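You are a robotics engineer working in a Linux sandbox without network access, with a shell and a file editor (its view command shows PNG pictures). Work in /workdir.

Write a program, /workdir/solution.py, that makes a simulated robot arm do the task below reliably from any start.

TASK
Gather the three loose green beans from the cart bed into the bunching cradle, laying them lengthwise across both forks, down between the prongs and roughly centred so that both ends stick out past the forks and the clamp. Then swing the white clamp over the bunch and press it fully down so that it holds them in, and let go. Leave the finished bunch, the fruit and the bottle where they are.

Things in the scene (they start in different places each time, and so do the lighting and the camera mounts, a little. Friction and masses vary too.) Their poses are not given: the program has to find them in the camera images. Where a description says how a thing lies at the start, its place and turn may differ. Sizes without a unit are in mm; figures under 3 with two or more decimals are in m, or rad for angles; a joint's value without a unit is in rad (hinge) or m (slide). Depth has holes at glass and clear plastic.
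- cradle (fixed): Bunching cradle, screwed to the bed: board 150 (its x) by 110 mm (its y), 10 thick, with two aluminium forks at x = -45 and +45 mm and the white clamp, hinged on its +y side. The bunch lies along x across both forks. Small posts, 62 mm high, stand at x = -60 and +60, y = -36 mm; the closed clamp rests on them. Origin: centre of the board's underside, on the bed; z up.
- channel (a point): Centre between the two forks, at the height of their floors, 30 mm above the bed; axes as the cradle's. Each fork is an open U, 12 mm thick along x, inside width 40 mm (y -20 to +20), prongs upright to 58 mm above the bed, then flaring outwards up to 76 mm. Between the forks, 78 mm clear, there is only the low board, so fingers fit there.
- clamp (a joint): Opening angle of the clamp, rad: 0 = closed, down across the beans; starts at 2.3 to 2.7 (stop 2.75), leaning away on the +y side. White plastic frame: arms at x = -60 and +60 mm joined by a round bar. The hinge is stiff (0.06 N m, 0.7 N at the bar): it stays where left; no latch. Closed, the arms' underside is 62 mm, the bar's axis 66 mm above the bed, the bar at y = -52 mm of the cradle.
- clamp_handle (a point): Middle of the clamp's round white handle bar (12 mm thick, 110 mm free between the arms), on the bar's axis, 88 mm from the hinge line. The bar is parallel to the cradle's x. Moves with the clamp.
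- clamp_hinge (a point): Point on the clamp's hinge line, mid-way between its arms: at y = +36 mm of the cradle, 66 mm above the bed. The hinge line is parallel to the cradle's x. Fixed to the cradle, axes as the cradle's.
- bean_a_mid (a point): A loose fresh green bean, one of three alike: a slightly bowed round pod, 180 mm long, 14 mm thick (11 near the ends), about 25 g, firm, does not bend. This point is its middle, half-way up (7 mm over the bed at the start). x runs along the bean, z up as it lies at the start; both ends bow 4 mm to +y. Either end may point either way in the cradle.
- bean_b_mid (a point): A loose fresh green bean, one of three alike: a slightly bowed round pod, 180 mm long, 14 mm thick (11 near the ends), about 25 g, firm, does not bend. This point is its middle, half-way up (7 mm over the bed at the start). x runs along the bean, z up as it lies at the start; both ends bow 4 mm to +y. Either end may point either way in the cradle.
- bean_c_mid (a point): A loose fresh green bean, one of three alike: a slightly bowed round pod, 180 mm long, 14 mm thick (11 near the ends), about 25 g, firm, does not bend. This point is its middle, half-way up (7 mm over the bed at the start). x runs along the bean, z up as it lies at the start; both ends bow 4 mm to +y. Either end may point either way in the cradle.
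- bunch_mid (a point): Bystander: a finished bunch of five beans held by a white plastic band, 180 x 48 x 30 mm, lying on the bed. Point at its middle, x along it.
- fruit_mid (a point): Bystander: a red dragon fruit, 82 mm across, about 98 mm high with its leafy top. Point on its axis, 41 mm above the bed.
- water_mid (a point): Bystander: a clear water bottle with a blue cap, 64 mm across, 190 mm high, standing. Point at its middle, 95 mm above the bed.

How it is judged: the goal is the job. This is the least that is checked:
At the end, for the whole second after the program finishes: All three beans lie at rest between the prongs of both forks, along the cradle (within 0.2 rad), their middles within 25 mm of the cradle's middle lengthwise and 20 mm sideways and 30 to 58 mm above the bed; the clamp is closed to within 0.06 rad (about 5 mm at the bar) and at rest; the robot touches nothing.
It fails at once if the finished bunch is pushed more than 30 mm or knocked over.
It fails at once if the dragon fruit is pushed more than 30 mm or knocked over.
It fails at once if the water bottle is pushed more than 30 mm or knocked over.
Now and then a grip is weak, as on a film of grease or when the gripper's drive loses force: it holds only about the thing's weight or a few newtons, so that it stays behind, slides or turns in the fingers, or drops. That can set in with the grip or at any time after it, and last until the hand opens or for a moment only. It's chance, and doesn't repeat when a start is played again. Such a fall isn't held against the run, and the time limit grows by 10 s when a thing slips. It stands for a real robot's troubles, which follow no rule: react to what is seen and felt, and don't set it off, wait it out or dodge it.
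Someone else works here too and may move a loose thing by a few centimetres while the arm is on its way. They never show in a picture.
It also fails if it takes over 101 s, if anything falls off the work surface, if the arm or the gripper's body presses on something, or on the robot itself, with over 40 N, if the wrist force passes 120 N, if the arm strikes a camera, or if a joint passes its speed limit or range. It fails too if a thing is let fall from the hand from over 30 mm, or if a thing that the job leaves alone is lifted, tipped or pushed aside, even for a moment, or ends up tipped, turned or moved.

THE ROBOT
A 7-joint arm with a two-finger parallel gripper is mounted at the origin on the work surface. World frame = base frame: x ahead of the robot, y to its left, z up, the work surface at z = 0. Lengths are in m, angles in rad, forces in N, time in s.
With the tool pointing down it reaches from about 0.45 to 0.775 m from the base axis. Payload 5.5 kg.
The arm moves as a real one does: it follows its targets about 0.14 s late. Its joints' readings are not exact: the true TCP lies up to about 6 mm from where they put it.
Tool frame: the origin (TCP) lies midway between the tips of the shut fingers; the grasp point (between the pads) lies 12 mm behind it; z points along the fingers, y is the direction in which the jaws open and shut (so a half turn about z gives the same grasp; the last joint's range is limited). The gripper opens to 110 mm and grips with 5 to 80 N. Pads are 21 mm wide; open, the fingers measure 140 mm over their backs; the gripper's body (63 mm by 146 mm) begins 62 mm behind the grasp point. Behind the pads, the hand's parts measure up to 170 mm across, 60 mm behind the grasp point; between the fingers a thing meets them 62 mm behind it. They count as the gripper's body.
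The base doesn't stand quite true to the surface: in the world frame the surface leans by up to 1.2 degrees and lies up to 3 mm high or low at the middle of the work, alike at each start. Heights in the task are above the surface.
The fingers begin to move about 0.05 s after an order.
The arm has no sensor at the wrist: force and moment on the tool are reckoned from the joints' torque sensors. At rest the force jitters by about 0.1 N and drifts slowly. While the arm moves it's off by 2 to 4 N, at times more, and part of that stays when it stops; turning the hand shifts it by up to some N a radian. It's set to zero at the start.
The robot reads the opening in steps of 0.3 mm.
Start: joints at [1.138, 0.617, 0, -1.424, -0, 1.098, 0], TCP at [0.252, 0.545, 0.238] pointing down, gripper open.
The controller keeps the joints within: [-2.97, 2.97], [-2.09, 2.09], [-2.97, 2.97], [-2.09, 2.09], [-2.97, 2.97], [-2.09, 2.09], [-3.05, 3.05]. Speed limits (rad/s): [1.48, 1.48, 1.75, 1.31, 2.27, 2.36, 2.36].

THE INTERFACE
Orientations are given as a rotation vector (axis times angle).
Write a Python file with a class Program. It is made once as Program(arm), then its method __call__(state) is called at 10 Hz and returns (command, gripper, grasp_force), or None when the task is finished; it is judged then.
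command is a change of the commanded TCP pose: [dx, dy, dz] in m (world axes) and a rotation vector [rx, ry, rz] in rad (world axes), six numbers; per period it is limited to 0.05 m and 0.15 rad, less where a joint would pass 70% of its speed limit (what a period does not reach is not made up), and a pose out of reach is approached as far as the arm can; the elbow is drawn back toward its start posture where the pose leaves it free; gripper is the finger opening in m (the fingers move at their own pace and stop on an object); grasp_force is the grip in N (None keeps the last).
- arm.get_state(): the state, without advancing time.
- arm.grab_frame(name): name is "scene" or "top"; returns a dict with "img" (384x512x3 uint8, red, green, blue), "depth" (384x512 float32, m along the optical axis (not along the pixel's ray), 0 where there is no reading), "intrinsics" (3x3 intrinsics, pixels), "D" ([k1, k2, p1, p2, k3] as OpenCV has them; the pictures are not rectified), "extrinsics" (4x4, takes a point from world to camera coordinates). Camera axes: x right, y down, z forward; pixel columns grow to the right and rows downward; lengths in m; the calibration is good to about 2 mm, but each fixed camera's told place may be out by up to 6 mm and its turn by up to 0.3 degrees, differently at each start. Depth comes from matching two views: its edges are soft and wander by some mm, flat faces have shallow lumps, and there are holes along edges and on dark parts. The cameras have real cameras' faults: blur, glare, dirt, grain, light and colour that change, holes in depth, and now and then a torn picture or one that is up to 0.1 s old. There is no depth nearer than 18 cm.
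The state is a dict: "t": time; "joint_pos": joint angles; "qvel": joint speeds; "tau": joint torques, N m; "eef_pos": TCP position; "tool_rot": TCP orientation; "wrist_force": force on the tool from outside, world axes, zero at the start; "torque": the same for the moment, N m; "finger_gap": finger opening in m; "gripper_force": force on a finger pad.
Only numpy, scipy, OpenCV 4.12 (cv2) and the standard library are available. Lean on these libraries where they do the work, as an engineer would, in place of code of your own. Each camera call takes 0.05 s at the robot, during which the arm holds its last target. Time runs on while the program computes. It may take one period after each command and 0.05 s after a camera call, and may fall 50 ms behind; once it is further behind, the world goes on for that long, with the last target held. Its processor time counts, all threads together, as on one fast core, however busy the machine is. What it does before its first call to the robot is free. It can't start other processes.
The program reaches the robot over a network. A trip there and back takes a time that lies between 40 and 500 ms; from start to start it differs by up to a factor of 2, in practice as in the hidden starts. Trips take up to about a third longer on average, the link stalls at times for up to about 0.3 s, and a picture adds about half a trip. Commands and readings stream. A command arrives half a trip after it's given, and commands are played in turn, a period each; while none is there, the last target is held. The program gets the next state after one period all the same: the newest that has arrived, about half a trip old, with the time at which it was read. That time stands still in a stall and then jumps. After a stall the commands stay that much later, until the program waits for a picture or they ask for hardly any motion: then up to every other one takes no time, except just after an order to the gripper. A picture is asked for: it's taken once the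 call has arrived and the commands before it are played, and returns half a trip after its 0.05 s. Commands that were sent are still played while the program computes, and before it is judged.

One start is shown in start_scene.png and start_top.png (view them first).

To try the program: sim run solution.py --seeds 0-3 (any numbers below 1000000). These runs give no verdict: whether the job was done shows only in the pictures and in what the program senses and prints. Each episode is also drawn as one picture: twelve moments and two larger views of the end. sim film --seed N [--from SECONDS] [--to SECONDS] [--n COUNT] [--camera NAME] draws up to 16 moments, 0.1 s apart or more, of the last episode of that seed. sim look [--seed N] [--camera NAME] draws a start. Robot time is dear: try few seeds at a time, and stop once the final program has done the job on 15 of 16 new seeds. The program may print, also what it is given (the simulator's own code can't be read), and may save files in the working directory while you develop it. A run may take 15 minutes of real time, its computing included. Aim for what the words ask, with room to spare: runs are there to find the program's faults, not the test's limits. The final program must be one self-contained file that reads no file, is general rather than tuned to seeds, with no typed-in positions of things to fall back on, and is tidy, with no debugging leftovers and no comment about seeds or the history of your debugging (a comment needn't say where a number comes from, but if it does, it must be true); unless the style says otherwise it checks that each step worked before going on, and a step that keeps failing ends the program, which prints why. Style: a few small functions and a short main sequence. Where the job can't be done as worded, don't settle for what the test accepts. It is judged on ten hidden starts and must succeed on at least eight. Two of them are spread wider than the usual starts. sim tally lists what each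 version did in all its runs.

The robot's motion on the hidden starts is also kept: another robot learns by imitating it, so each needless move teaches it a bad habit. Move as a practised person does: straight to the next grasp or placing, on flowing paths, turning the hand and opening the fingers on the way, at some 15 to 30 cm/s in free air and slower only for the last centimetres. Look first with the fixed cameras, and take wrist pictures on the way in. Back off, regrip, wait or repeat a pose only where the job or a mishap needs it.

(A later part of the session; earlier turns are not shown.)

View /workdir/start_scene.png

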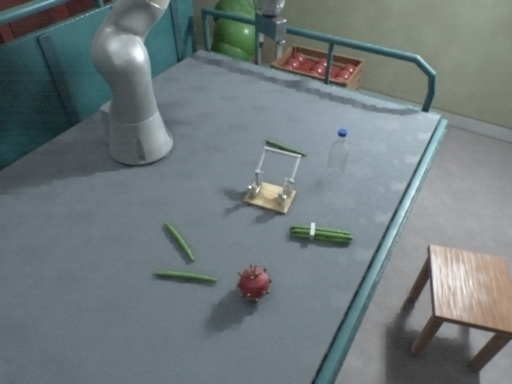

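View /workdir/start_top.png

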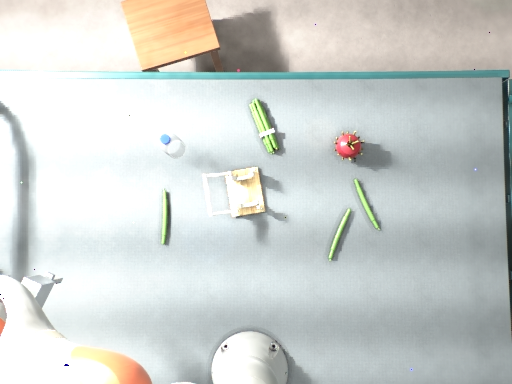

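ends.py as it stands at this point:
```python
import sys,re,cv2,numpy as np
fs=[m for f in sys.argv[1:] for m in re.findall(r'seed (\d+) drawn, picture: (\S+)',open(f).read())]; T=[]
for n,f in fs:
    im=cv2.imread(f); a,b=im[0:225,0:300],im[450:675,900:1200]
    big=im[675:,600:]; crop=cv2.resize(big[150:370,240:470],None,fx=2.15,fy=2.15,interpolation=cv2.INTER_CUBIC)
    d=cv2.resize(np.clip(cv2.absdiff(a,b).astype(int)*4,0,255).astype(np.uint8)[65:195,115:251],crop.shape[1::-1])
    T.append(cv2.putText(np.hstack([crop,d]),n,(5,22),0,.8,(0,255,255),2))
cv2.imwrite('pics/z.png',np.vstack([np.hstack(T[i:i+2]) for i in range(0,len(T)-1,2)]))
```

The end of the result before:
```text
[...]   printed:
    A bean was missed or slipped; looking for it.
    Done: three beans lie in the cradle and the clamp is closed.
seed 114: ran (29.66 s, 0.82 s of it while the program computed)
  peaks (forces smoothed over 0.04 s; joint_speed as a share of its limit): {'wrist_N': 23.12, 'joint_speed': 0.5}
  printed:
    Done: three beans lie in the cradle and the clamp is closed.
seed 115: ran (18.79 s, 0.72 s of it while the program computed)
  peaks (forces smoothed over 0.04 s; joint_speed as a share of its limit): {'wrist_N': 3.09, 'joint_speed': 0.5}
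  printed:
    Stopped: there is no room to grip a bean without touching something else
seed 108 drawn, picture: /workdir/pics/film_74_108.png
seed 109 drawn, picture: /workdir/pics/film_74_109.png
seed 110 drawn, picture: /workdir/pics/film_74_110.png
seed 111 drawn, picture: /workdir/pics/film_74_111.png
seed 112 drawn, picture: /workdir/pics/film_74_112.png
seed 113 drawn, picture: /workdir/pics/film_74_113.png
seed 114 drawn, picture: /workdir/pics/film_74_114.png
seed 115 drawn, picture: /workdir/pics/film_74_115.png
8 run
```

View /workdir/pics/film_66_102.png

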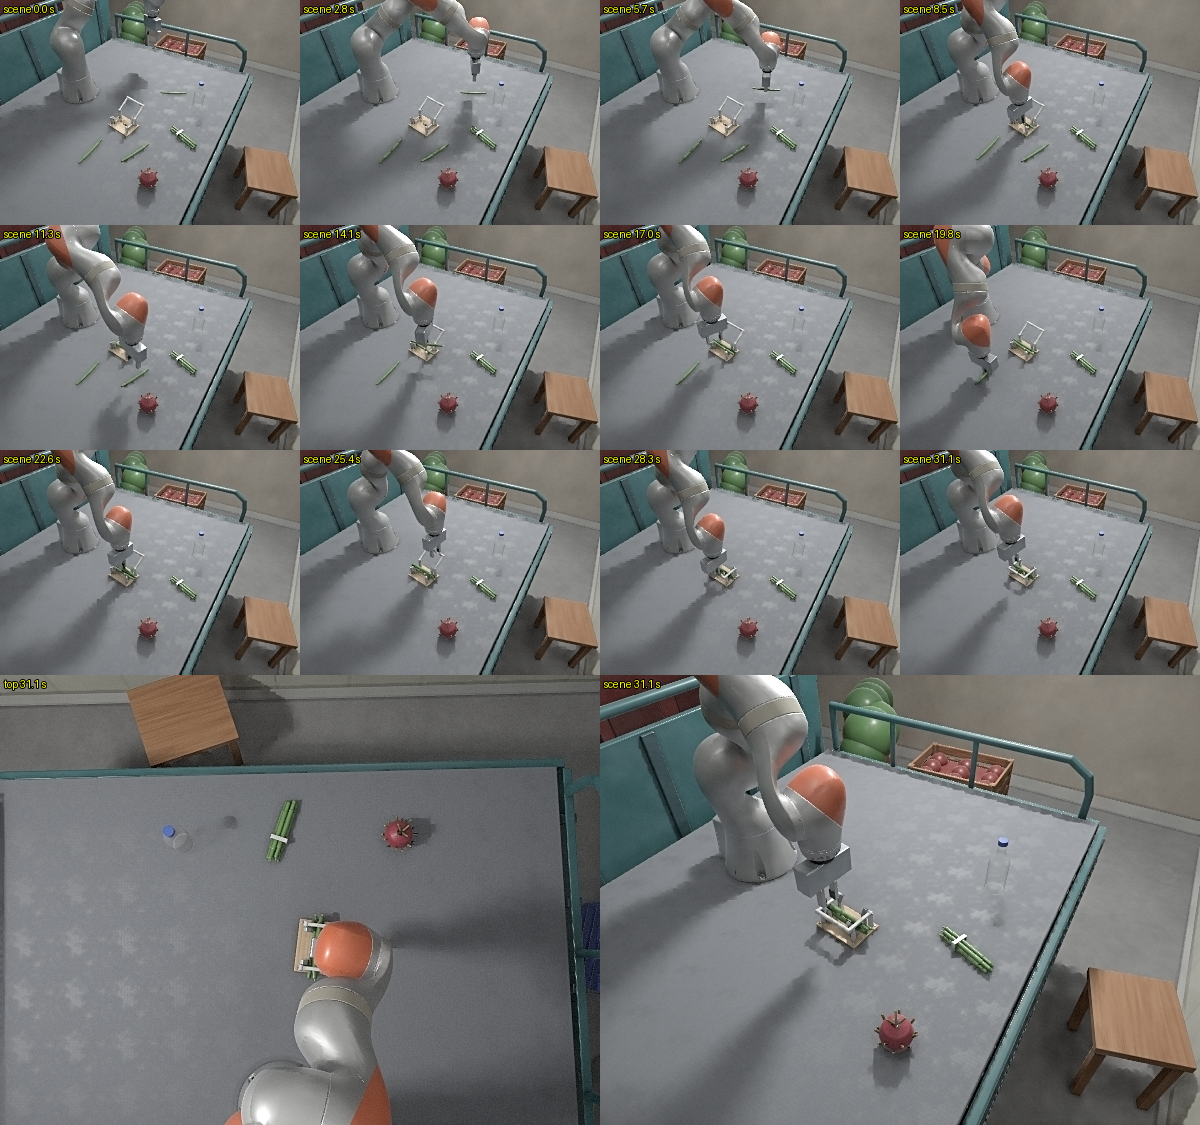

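```bash
cd /workdir && python3 ends.py f2.txt; cat part2.py
```

View /workdir/pics/film_74_115.png

View /workdir/pics/z.png

```text


# ---------------------------------------------------------------- planning
# A hand pose is (x, y, z, yaw, lean, roll): the TCP, the heading square to the jaws,
# the tilt towards that heading and the tilt about it.

FREE_SPEED, NEAR_SPEED, TURN_SPEED, TILT_SPEED = 0.28, 0.06, 1.3, 0.6
JOINT_SPEEDS = 0.55 * np.array([1.48, 1.48, 1.31, 2.36, 2.36])
NEAREST = 0.43                      # that the wrist comes to the base axis on the way
HAND_LENGTH = 0.284                 # from the TCP to the wrist
TIP_CLEARANCE = 0.0025              # of the fingertips over the bed
AIM_OFFSET = 0.0018                 # the cradle is felt this much further along its y than it is seen
LOOK_HEIGHT = 0.125                 # of the fingertips while a picture is taken past them
ROOM, ROUTE_ROOM = 0.008, 0.030     # kept between the hand and other things, at a grasp and on the way
BEAN_FORCE, BAR_FORCE = 15.0, 8.0
BAR_DEPTH = 0.017                   # of the bar behind the fingertips; it rolls along the pads as it swings
PRESS = 0.012                       # how far the pads slide on down once the clamp should be closed
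GLINT_ANGLE = 0.07                  # lit from above, the bar looks this much more open than it is
# (y, z) in the cradle where each bean is let go: the fingertips must stay above the beans already there.
SLOTS = ((-0.007, 0.039), (0.008, 0.052), (0.0, 0.053))


@dataclass
class Grip:
    """How a bean is held: how far from its middle, the hand's lean when it is level, the opening before."""
    shift: float = 0.0
    lean: float = 0.0
    opening: float = 0.06

    @property
    def rise(self):
        """Height of the bean's axis over the TCP."""
        return BEAN_RADIUS - TIP_CLEARANCE - 0.0105 * abs(np.sin(self.lean))

    def pose(self, bean):
        return np.r_[bean.points([self.shift])[0] - self.rise * UP, bean.yaw, self.lean - bean.slope, 0.0]

    def bean(self, pose):
        bean = Rod(pose[:3] + self.rise * UP, pose[3], self.lean - pose[4])
        return replace(bean, mid=bean.points([-self.shift])[0])


def hand_turn(poses):
    return Rotation.from_euler("ZYX", np.asarray(poses)[..., 3:])


def wrist_at(poses):
    return poses[..., :3] + hand_turn(poses).apply(HAND_LENGTH * UP)


def joint_angles(poses):
    """Rough angles of the base, shoulder, elbow, wrist and last joints, with the elbow straight up."""
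    poses = np.atleast_2d(poses)
    wrist = wrist_at(poses) - 0.36 * UP
    azimuth, span = np.arctan2(wrist[:, 1], wrist[:, 0]), np.linalg.norm(wrist, axis=1)
    elbow = np.arccos(np.clip((span ** 2 - 0.42 ** 2 - 0.40 ** 2) / (2 * 0.42 * 0.40), -1, 1))
    shoulder = np.arccos(wrist[:, 2] / span) - elbow / 2
    forearm = Rotation.from_euler("ZY", np.c_[azimuth, shoulder + elbow]).apply(UP)
    bend = np.arccos(-(forearm * hand_turn(poses).apply(UP)).sum(1))
    return np.c_[azimuth, shoulder, elbow, bend, azimuth - poses[:, 3]]


def reachable(poses):
    """Whether the elbow is within its range, and neither it nor the wrist is stretched straight."""
    _, _, elbow, bend, _ = joint_angles(poses).T
    return bool(np.all((elbow > 0.45) & (elbow < 2.085) & (bend > 0.25)))


def above(pose, height):
    """The pose drawn back along the fingers until the TCP is at least at that height."""
    back = hand_turn(pose).apply(UP)
    return np.r_[pose[:3] + back * max(height - pose[2], 0) / back[2], pose[3:]]


def hand_boxes(opening):
    """Fingers, body, flange and wrist as boxes about the hand's axis: (half x, half y, from z, to z)."""
    return [(0.0105, opening / 2 + 0.015, 0.0, 0.072), (0.0315, 0.073, 0.072, 0.15),
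            (0.055, 0.073, 0.15, 0.21), (0.085, 0.085, 0.21, 0.35)]


def hide_hand(view, pose, opening):
    mask = np.zeros(view.green.shape, np.uint8)
    for half_x, half_y, low, high in hand_boxes(opening):
        corners = [[x, y, z] for x in (-half_x, half_x) for y in (-half_y, half_y) for z in (low, high)]
        pixels = view.camera.project(pose[:3] + hand_turn(pose).apply(corners))
        cv2.fillConvexPoly(mask, cv2.convexHull(pixels.round().astype(np.int32)), 1)
    view.cover(cv2.dilate(mask, np.ones((3, 3), np.uint8)) > 0)


def box_room(poses, boxes, obstacles):
    """Least distance from the obstacles to the boxes, and to the space behind them, at each pose."""
    poses = np.atleast_2d(poses)
    local = (obstacles[:, :3] - poses[:, None, :3]) @ hand_turn(poses).as_matrix()
    x, y, z = abs(local[..., 0]), abs(local[..., 1]), local[..., 2]
    squares = [np.maximum(x - half_x, 0) ** 2 + np.maximum(y - half_y, 0) ** 2 + np.maximum(low - z, 0) ** 2
               for half_x, half_y, low, _ in boxes]
    return (np.sqrt(np.min(squares, axis=0)) - obstacles[:, 3]).min(1)


def hand_room(poses, opening, obstacles, grip=None):
    """Room round the hand at each pose, and round the level bean in it if a grip is given."""
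    room = box_room(poses, hand_boxes(opening), obstacles)
    if grip:
        level = np.atleast_2d(poses) * [1, 1, 1, 1, 0, 0]
        level[:, :2] -= grip.shift * np.c_[np.cos(level[:, 3]), np.sin(level[:, 3])]
        room = np.minimum(room, box_room(level, [(BEAN_HALF, 0.01, grip.rise - BEAN_RADIUS, 0)], obstacles))
    return room


def facing(bean, start_yaw):
    """The same bean headed the way that is nearest to a heading, of those the last joint allows."""
    yaws = start_yaw + wrap(bean.yaw - start_yaw, np.pi) + np.array([0, -np.pi, np.pi])
    barred = abs(yaws - np.arctan2(bean.mid[1], bean.mid[0])) > 2.7
    yaw = yaws[np.argmin(abs(yaws - start_yaw) + 10 * barred)]
    return Rod(bean.mid, yaw, bean.slope * np.sign(np.cos(yaw - bean.yaw)))


def slot_pose(cradle, slot, grip, start_yaw):
    return grip.pose(facing(Rod(cradle.to_bed([0.0, *SLOTS[slot]]), cradle.yaw), start_yaw))


def best_grip(bean, obstacles, shifts, leans, suits=lambda grip: True):
    """The plainest suitable grip that leaves the hand room, or None."""
    options = []
    for opening in (0.06, 0.045, 0.032):
        grips = [Grip(shift, lean, opening) for shift in shifts for lean in leans]
        rooms = hand_room([grip.pose(bean) for grip in grips], opening, obstacles)
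        options += [(0.15 * abs(grip.shift) + 0.012 * abs(grip.lean) - 0.2 * opening - min(room, 2 * ROOM), grip)
                    for grip, room in zip(grips, rooms) if room > ROOM]
    for _, grip in sorted(options, key=lambda option: option[0]):
        if reachable([grip.pose(bean), above(grip.pose(bean), LOOK_HEIGHT)]) and suits(grip):
            return grip
    return None


def plan_slide(bean, grip, obstacles):
    """The shortest low route that takes a hemmed-in bean to where it can be gripped plainly, or None."""
    height = 0.012 + (BEAN_RADIUS if bean.mid[2] < 0.01 else max(bean.mid[2], FORK_TOP + BEAN_RADIUS))
    lifted = Rod(np.r_[bean.mid[:2], height], bean.yaw)
    low = obstacles[obstacles[:, 2] - obstacles[:, 3] < height + BEAN_RADIUS]
    for distance in np.arange(0.04, 0.25, 0.02):
        for way in bean.yaw + np.arange(12) * np.pi / 6:
            spot = Rod(np.r_[bean.mid[:2] + distance * heading(way)[:2], BEAN_RADIUS], bean.yaw)
            plain, down = Grip().pose(spot), grip.pose(spot)
            if not (reachable([plain, down]) and hand_room(plain, 0.06, obstacles, Grip())[0] > 2.5 * ROOM):
                continue
            route = line(grip.pose(lifted), down + [0, 0, height - BEAN_RADIUS, 0, 0, 0], 9)
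            rooms = np.minimum(hand_room(route, 0.03, obstacles), hand_room(route, 0.03, low, grip))
            if rooms.min() > min(rooms[0] - 0.001, ROOM) and hand_room(down, 0.03, obstacles)[0] > ROOM:
                return np.vstack([route, down])
    return None


def plan_route(start, goal, opening, obstacles, grip=None):
    """Poses from start to goal: straight as seen from above, on as low an arch as clears the obstacles."""
    route = line(start, goal, 21)
    rooms = hand_room(route, opening, obstacles, grip)
    if np.linalg.norm(goal[:2] - start[:2]) < 0.1 and min(start[2], goal[2]) > 0.04 \
            and rooms.min() > min(rooms[0], rooms[-1], ROUTE_ROOM) - 0.002:
        return goal[None]
    route[1:-1, :2] *= np.maximum(NEAREST / np.hypot(*wrist_at(route)[1:-1, :2].T), 1)[:, None]
    levels = np.arange(0.045, 0.26, 0.01)
    trials = np.repeat(route[:, None], len(levels), axis=1)
    trials[..., 2] = levels
    blocked = hand_room(trials.reshape(-1, 6), opening, obstacles, grip).reshape(len(route), -1) < ROUTE_ROOM
    needed = np.where(blocked, levels + 0.01, levels[0]).max(1)
    needed[[0, -1]] = np.maximum(needed[[0, -1]], [start[2], goal[2]])
    route[:, 2] = needed
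    for i, j in itertools.combinations(range(len(route)), 2):
        route[i:j + 1, 2] = np.maximum(route[i:j + 1, 2], np.linspace(needed[i], needed[j], j - i + 1))
    return np.vstack([route, goal])


def swing_poses(cradle, yaw, along, tilt):
    """One pose per period that swings the bar down and presses on past closed; any tilt fades on the way."""
    share = np.linspace(0, 1, int(cradle.clamp / 0.12) + 7)
    angles = cradle.clamp - (cradle.clamp + PRESS / CLAMP_ARM) * share ** 2 * (3 - 2 * share)
    bars = cradle.bar(np.maximum(angles, 0), along) + np.outer(np.minimum(angles, 0) * CLAMP_ARM, UP)
    rolls = tilt * np.cos(yaw - cradle.yaw) * np.clip((angles - 0.5) / 2.0, 0, 1)
    poses = np.c_[bars, np.full(len(bars), yaw), np.zeros(len(bars)), rolls]
    poses[:, :3] -= hand_turn(poses).apply(BAR_DEPTH * UP)
    return poses


def plan_swing(cradle, yaw, bystanders):
    """The plainest swing that keeps the hand clear of the bystanders: (poses, opening before the grip)."""
    options = []
    for tilt, along in itertools.product((0, 0.25, 0.5, 0.7), (0, -0.012, 0.012)):
        poses = swing_poses(cradle, yaw, along, tilt)
        opening = 0.045 if cradle.clamp > 1.0 and tilt < 0.4 else 0.028     # narrow beside the beans or a bystander
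        room = hand_room(poses, opening, bystanders).min()
        if room > ROOM / 2 and reachable(poses):
            options.append((0.2 * abs(along) + 0.01 * tilt - min(room, 2 * ROOM), poses, opening))
    if not options:
        raise Failure("there is no room for the hand to swing the clamp")
    print('   roll', min(options, key=lambda option: option[0])[1][0, 5], min(option[0] for option in options))  #DBG
    return min(options, key=lambda option: option[0])[1:]


def timed(poses, speeds):
    """One pose per period along a polyline, within the speed limits and with its corners rounded."""
    steps = np.diff(poses, axis=0)
    joints = (abs(np.diff(joint_angles(poses), axis=0)) / JOINT_SPEEDS).max(1)
    tilting = np.hypot(*steps[:, 4:].T) / TILT_SPEED        # swings the elbow out, on top of the rest
    seconds = np.max([np.linalg.norm(steps[:, :3], axis=1) / speeds, abs(steps[:, 3]) / TURN_SPEED, joints + tilting], 0)
    clock = np.r_[0, np.cumsum(seconds + 1e-6)]
    ticks = np.linspace(0, clock[-1], int(np.ceil(clock[-1] / 0.1)) + 1)
    samples = np.column_stack([np.interp(ticks, clock, column) for column in poses.T])
    padded = np.pad(samples, ((2, 2), (0, 0)), mode="edge")
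    return ndimage.convolve1d(padded, np.array([1, 3, 4, 3, 1]) / 12, axis=0, mode="nearest")[1:]


# ---------------------------------------------------------------- moving

class Robot:
    """The arm and its cameras. Methods that take time are generators of commands."""

    def __init__(self, arm):
        self.arm, self.cameras = arm, {}
        self.state = arm.get_state()
        self.opening, self.force = self.state["finger_gap"], BEAN_FORCE
        self.take_bearings()

    def take_bearings(self, yaw_near=0.0):
        """Take the measured pose as the commanded one."""
        self.position, self.turn = self.state["eef_pos"].copy(), Rotation.from_rotvec(self.state["tool_rot"])
        yaw, lean, roll = (BED_TURN.inv() * self.turn * TOOL_FLIP).as_euler("ZYX")
        place = BED_TURN.inv().apply(self.position - BED_ORIGIN - READING_ERROR)
        self.pose = np.r_[place, yaw_near + wrap(yaw - yaw_near), lean, roll]

    def look(self, name):
        frame = self.arm.grab_frame(name)
        self.state = self.arm.get_state()
        if name not in self.cameras:
            self.cameras[name] = Camera(frame)
        return View(self.cameras[name], frame)

    def command(self, pose):
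        position = BED_TURN.apply(pose[:3]) + BED_ORIGIN + READING_ERROR
        turn = BED_TURN * hand_turn(pose) * TOOL_FLIP
        change = np.r_[position - self.position, (turn * self.turn.inv()).as_rotvec()]
        self.pose, self.position, self.turn = pose, position, turn
        return change, self.opening, self.force

    def play(self, poses, stop=None):
        """Run through the poses; brake and return False if the stop condition comes true."""
        for pose, following in zip(poses, [*poses[1:], poses[-1]]):
            yield self.command(pose)
            if stop and stop():
                yield self.command((pose + following) / 2)
                return False
        return True

    def move(self, route, stop=None, gently=0.0):
        """Follow a route, the last stretch of the given length slowly."""
        poses = np.vstack([self.pose, route])
        speeds = np.full(len(poses) - 1, FREE_SPEED)
        if gently:
            share = min(gently / max(np.linalg.norm(poses[-1, :3] - poses[-2, :3]), 1e-6), 1.0)
            poses = np.insert(poses, -1, poses[-1] + share * (poses[-2] - poses[-1]), axis=0)
            speeds = np.r_[speeds, NEAR_SPEED]
        return (yield from self.play(timed(poses, speeds), stop))

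    def wait(self, done, periods=15):
        for _ in range(periods):
            if done():
                return True
            yield self.command(self.pose)
        return done()

    def arrived(self, within):
        return np.linalg.norm(self.state["eef_pos"] - self.position) < within

    def catch_up(self):
        """Make sure the arm is where it was sent; if motion was lost on the way, go on from where it is."""
        self.state = self.arm.get_state()
        yield from self.wait(lambda: self.arrived(0.001) or abs(self.state["qvel"]).max() < 0.01, 10)
        if not self.arrived(0.0015):
            print('   RESYNC', self.state['eef_pos'] - self.position)  #DBG
            self.take_bearings(self.pose[3])

    def pressing(self, newtons):
        """A test of whether the hand is pushed up by that much more than now."""
        rest = self.state["wrist_force"][2]
        return lambda: self.state["wrist_force"][2] - rest > newtons

    def grip(self, force, thickest=0.018):
        """Close the fingers; True if they stop on something no thicker than expected."""
        self.opening, self.force = 0.0, force
        yield from self.wait(lambda: self.empty() or (self.state["finger_gap"] < thickest
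                                                      and self.state["gripper_force"] > 0.3))
        return not self.empty() and self.state["finger_gap"] < thickest

    def release(self):
        self.opening = max(self.state["finger_gap"] + 0.014, 0.028)
        if not (yield from self.wait(lambda: self.state["finger_gap"] > self.opening - 0.011)):
            raise Failure("the fingers do not open")

    def empty(self):
        return self.state["finger_gap"] < 0.007


# ---------------------------------------------------------------- the job

class Job:
    """What is known of the scene, and the steps of the work."""

    def __init__(self, robot):
        self.robot, self.laid, self.side_errors = robot, 0, [0.0]
        self.just_looked = self.strays_ruled_out = False
        views = scene, top = robot.look("scene"), robot.look("top")
        self.cradle = find_cradle(scene, top)
        self.fruit, self.bottle, self.bunch = find_fruit(views), find_bottle(top), find_bunch(views)
        hide_shape(views, self.bunch)
        self.loose = find_beans(views, 3)
        print('  ', self.cradle)  #DBG
        if len(self.loose) < 3:
            raise Failure("only %d loose beans are to be seen" % len(self.loose))
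        faint = min(bean_score([scene], bean) for bean in self.loose) < 0.028
        self.bean_cameras = ("scene", "top") if faint else ("scene",)

    @property
    def target(self):
        """The cradle as the arm must aim for it, after what the held beans showed of the camera's error."""
        x, y, _ = self.cradle.to_bed([0, AIM_OFFSET - np.mean(self.side_errors), 0])
        return replace(self.cradle, x=x, y=y)

    def bystanders(self):
        return np.vstack([self.fruit, self.bottle, self.bunch])

    def obstacles(self, but=None, slack=0.0):
        """All that the hand must miss; slack shrinks the things that it may safely brush."""
        laid = [Rod(self.cradle.to_bed([0, y, z]), self.cradle.yaw) for y, z in ((-0.009, 0.037), (0.009, 0.037))]
        beans = [bean.shape() for bean in self.loose + laid[:self.laid] if bean is not but]
        return np.vstack([np.vstack([self.cradle.shape(), *beans]) - [0, 0, 0, slack], self.bystanders()])

    def route(self, goal, grip=None):
        return plan_route(self.robot.pose, goal, max(self.robot.opening, 0.03), self.obstacles(), grip)

    def look_at_bed(self, name="scene"):
        """A picture, masked wherever something hides a loose bean or could be taken for one."""
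        view, cradle = self.robot.look(name), self.cradle
        channel = [line([-0.105, y, z], [0.105, y, z], 22) for y in (-0.013, 0, 0.013) for z in (0.037, 0.05)]
        hide_shape([view], self.bunch)
        hide_shape([view], np.vstack([balls(cradle.to_bed(np.vstack(channel)), 0.009), cradle.fork_shape()]), 0.005)
        view.cover(view.camera.outline(np.vstack([cradle.clamp_shape(), self.fruit]), 0.007))
        hide_hand(view, self.robot.pose, self.robot.opening)
        view.hide(ndimage.maximum_filter(view.height, 7) > 0.2)
        return view

    def update_beans(self):
        """Look again at the loose beans, since someone may have moved one."""
        views, unseen = [self.look_at_bed(name) for name in self.bean_cameras], list(self.loose)
        for seen in find_beans(views, len(unseen)):
            known = min(unseen, key=lambda bean: np.linalg.norm(bean.mid - seen.mid))
            if np.linalg.norm(seen.mid - known.mid) > 0.08 or known.mid[2] > 0.01:
                continue
            unseen = [bean for bean in unseen if bean is not known]
            seen.mid += (known.mid - seen.mid) @ seen.axis * seen.axis
            aside, along = np.linalg.norm(seen.mid - known.mid), slide_to_ends(views, seen)
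            print('   offset along %.0f aside %.0f turn %.2f' % (abs(along) * 1e3, aside * 1e3, wrap(seen.yaw - known.yaw, np.pi)))  #DBG
            if abs(along) > 0.011 or aside > 0.006 or abs(wrap(seen.yaw - known.yaw, np.pi)) > 0.08:
                known.mid, known.yaw = seen.mid + along * seen.axis, seen.yaw

    def fits_cradle(self, grip, start_yaw):
        """Whether the hand has room to lay a bean that it holds in this way."""
        if abs(grip.shift) < 0.012 and grip.lean == 0:
            return True
        pose = slot_pose(self.target, self.laid, grip, start_yaw)
        return (reachable(pose) and hand_room(pose, 0.03, self.bystanders())[0] > ROOM / 2
                and hand_room(pose, 0.028, np.vstack([self.target.fork_shape(), self.target.clamp_shape()]))[0] > 0.004)

    def choose_grip(self, bean, slack):
        """(grip, hand pose, route to draw the bean clear first or None), or None if it cannot be gripped."""
        obstacles = self.obstacles(bean, slack)
        bean = facing(bean, self.robot.pose[3])
        overhead = np.vstack([self.cradle.clamp_shape(), self.fruit * [1, 1, 1, 0.7]])
        if bean.mid[2] > 0.01 or box_room(Grip().pose(bean), [(BEAN_HALF, BEAN_RADIUS, 0, 0)], overhead)[0] > 0:
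            grip = best_grip(bean, obstacles, (0, -0.01, 0.01, -0.018, 0.018), (0, -0.2, 0.2, -0.4, 0.4),
                             lambda grip: self.fits_cradle(grip, bean.yaw))
            if grip:
                return grip, grip.pose(bean), None
        for shifts in ((0, -0.025, 0.025, -0.05, 0.05), (-0.07, 0.07)):
            grip = best_grip(bean, obstacles, shifts, (0, -0.3, 0.3, -0.6, 0.6))
            slide = plan_slide(bean, grip, obstacles) if grip else None
            if slide is not None:
                return grip, grip.pose(bean), slide
        return None

    def next_bean(self):
        """(bean, its grip): the nearest bean that can go straight to the cradle, else one that can be gripped."""
        beans = sorted(self.loose, key=lambda bean: np.linalg.norm(bean.mid - self.robot.pose[:3]))
        for slack in (0.0, 0.006):
            options = [(bean, choice) for bean in beans if (choice := self.choose_grip(bean, slack))]
            if options:
                return min(options, key=lambda option: option[1][2] is not None)
        raise Failure("there is no room to grip a bean without touching something else")

    def pick(self):
        """Go to a bean, look again from just above it and grip it: (grip, hand pose, slide), None for a miss."""
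        robot = self.robot
        for _ in range(4):
            bean, (grip, pose, slide) = self.next_bean()
            print('  ', grip, pose.round(3), slide if slide is None else slide[-1].round(3))  #DBG
            robot.opening, hover = grip.opening, above(pose, max(LOOK_HEIGHT, pose[2] + 0.04))
            if self.just_looked and np.linalg.norm(hover[:3] - robot.pose[:3]) < 0.09:
                break
            yield from robot.move(self.route(hover))
            self.update_beans()
            self.just_looked = True
        self.just_looked = False
        yield from robot.catch_up()
        self.loose = [other for other in self.loose if other is not bean]
        descent = [*self.route(above(pose, pose[2] + 0.055)), pose]
        landed = yield from robot.move(descent, robot.pressing(20), gently=0.012)
        if landed and (yield from robot.grip(BEAN_FORCE)):
            return grip, pose, slide
        return None

    def check_held_bean(self, grip):
        """See how the bean sits in the fingers over the cradle; returns the grip as it really is."""
        robot = self.robot
        yield from robot.wait(lambda: robot.arrived(0.012), 5)
        view = robot.look("scene")
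        hide_shape([view], self.bunch, 0.006)
        hide_hand(view, robot.pose, 2 * BEAN_RADIUS)
        seen, side, score = fit_held_bean(view, grip, robot.pose)
        print('   held shift %.1f slope %.3f side %.1f score %.3f' % (seen.shift * 1e3, seen.lean - grip.lean, side * 1e3 * np.cos(robot.pose[3] - self.cradle.yaw), score), robot.state['finger_gap'])  #DBG
        yield from robot.catch_up()
        if score < 0.015 or abs(side) > 0.016:
            return grip
        if abs(seen.lean - grip.lean) < 0.1:
            seen.lean = grip.lean
            self.side_errors.append(side * np.cos(robot.pose[3] - self.cradle.yaw))
        return seen

    def set_down(self, grip, route):
        """Put the bean on the bed at the end of the route, to grip it anew."""
        if not (yield from self.robot.move(route, self.robot.empty, gently=0.012)):
            return False
        yield from self.robot.release()
        self.loose.append(grip.bean(route[-1]))
        return True

    def lay(self, grip, origin):
        """Carry the bean to the cradle and lay it in; False if it is lost on the way."""
        robot = self.robot
        pose = slot_pose(self.target, self.laid, grip, robot.pose[3])
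        if not (yield from robot.move(self.route(np.r_[pose[:2], LOOK_HEIGHT, pose[3:]], grip), robot.empty)):
            return False
        seen = yield from self.check_held_bean(grip)
        if robot.empty():
            return False
        options = (replace(seen, shift=seen.shift + change) for change in (0, -0.005, 0.005, -0.01, 0.01))
        fitting = next((option for option in options if self.fits_cradle(option, robot.pose[3])), None)
        if fitting is None:
            print("A bean sits badly in the fingers; putting it back to grip it anew.")
            grip = replace(grip, shift=seen.shift)
            return (yield from self.set_down(grip, [*self.route(above(origin, 0.1), grip), origin]))
        pose = slot_pose(self.target, self.laid, fitting, robot.pose[3])
        if not (yield from robot.move([np.r_[pose[:2], 0.09, pose[3:]], pose], robot.empty, gently=0.02)):
            return False
        yield from robot.release()
        self.laid += 1
        return True

    def step_aside(self):
        """Move the arm to where it does not hide the cradle from the top camera."""
        pose, cradle = self.robot.pose, self.cradle
        azimuth = np.arctan2(cradle.y, cradle.x) + np.copysign(0.6, cradle.to_local(pose[:3])[1] - 0.02)
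        yaw = np.clip(pose[3], azimuth - 2.5, azimuth + 2.5)
        yield from self.robot.move(self.route(np.r_[0.55 * heading(azimuth)[:2], 0.2, yaw, 0, 0]))

    def find_lost_bean(self):
        """Look for a bean that is neither in the hand nor known to be in the cradle."""
        robot, cradle = self.robot, self.cradle
        robot.opening = max(robot.state["finger_gap"] + 0.014, 0.028)
        yield from robot.wait(lambda: robot.state["gripper_force"] < 1, 6)
        yield from robot.move([above(robot.pose, LOOK_HEIGHT)])
        for bean in find_beans([self.look_for_stray("scene")], 1, 0.025):
            if np.linalg.norm(cradle.to_local(bean.points(ALONG))[:, :2] - [0, 0.06], axis=1).min() > 0.15:
                self.loose.append(bean)
                self.just_looked = True
                return
        over_cradle = np.linalg.norm(cradle.to_local(robot.pose[:3])[:2]) < 0.15
        yield from self.step_aside()
        scene, top = self.look_for_stray("scene"), self.look_for_stray("top")
        fallen = find_fallen_bean(scene, top, cradle)
        found = [fallen] if fallen else find_beans([scene], 1, 0.025)
        if found:
            self.loose += found
        elif over_cradle:
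            self.laid += 1      # no green outside the channel: it is in there
            self.strays_ruled_out = not self.loose
        else:
            raise Failure("a bean has fallen where it cannot be seen")

    def look_for_stray(self, name):
        view = self.look_at_bed(name)
        for bean in self.loose:
            hide_shape([view], bean.shape())
        return view

    def bring_bean(self):
        """One try at taking a bean to the cradle."""
        held = yield from self.pick()
        if held:
            grip, origin, slide = held
            held = yield from (self.lay(grip, origin) if slide is None else self.set_down(grip, slide))
        if not held:
            print("A bean was missed or slipped; looking for it.")
            yield from self.find_lost_bean()

    def close_clamp(self):
        """One try at swinging the clamp down; True if it is then closed."""
        robot, cradle = self.robot, self.target
        yaw = facing(Rod(cradle.to_bed([0, 0, 0]), cradle.yaw), robot.pose[3]).yaw
        swing, robot.opening = plan_swing(cradle, yaw, self.bystanders())
        yield from robot.move(self.route(above(swing[0], swing[0, 2] + 0.05)))
        strays = find_beans([self.look_at_bed()], 1, 0.025, least_shown=0.2)
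        if strays and not self.strays_ruled_out:
            print("A bean is not in the channel.")
            self.laid -= 1
            yield from self.find_lost_bean()
            return False
        yield from robot.catch_up()
        rest = robot.state["wrist_force"]  #DBG
        pressed = robot.pressing(6)
        yield from robot.move(swing[:1], gently=0.008)
        swung = (yield from robot.grip(BAR_FORCE, 0.032)) and (yield from robot.play(swing[1:], robot.empty))
        felt = swung and (yield from robot.wait(pressed, 4))
        f = cradle.to_local(robot.state['wrist_force'] - rest + [cradle.x, cradle.y, 0])  #DBG
        print('   pressed', felt, robot.state['finger_gap'], f.round(1), 'TRUE side %.1f' % (1e3 * (np.mean(self.side_errors) - AIM_OFFSET) - np.sign(f[1]) * (robot.state['finger_gap'] - .0117) * 500 - f[1] / 12), 'used %.1f' % (1e3 * (np.mean(self.side_errors) - AIM_OFFSET)))  #DBG
        yield from robot.release()
        yield from robot.move([above(robot.pose, max(robot.pose[2] + 0.05, 0.14))])
        yield from self.measure_clamp()
        return felt and self.cradle.clamp < 0.06

    def measure_clamp(self):
        """See where the clamp stands; the scene camera cannot tell when it is wide open."""
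        angle = fit_clamp(self.robot.look("scene"), self.cradle, -0.1, 2.75)[0] - GLINT_ANGLE
        print('   closed?', angle)  #DBG
        if angle > 1.6:
            yield from self.step_aside()
            angle = fit_clamp(self.robot.look("top"), self.cradle, 1.4, 2.75)[0]
        self.cradle.clamp = max(angle, 0.0)


def survey(robot):
    """Find everything; the pictures vary, so a failed look is worth repeating."""
    for _ in range(3):
        with contextlib.suppress(Failure):
            return Job(robot)
    return Job(robot)


def bunch_beans(robot):
    job = survey(robot)
    for _ in range(10):
        if job.loose:
            yield from job.bring_bean()
        elif (yield from job.close_clamp()):
            print("Done: three beans lie in the cradle and the clamp is closed.")
            return
    raise Failure("too many tries, with %d beans in the cradle and the clamp not closed" % job.laid)


class Program:
    def __init__(self, arm):
        self.robot = Robot(arm)
        self.commands = bunch_beans(self.robot)

    def __call__(self, state):
        self.robot.state = state
        try:
            return next(self.commands, None)
        except Failure as failure:
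            print("Stopped:", failure)
            return None
```

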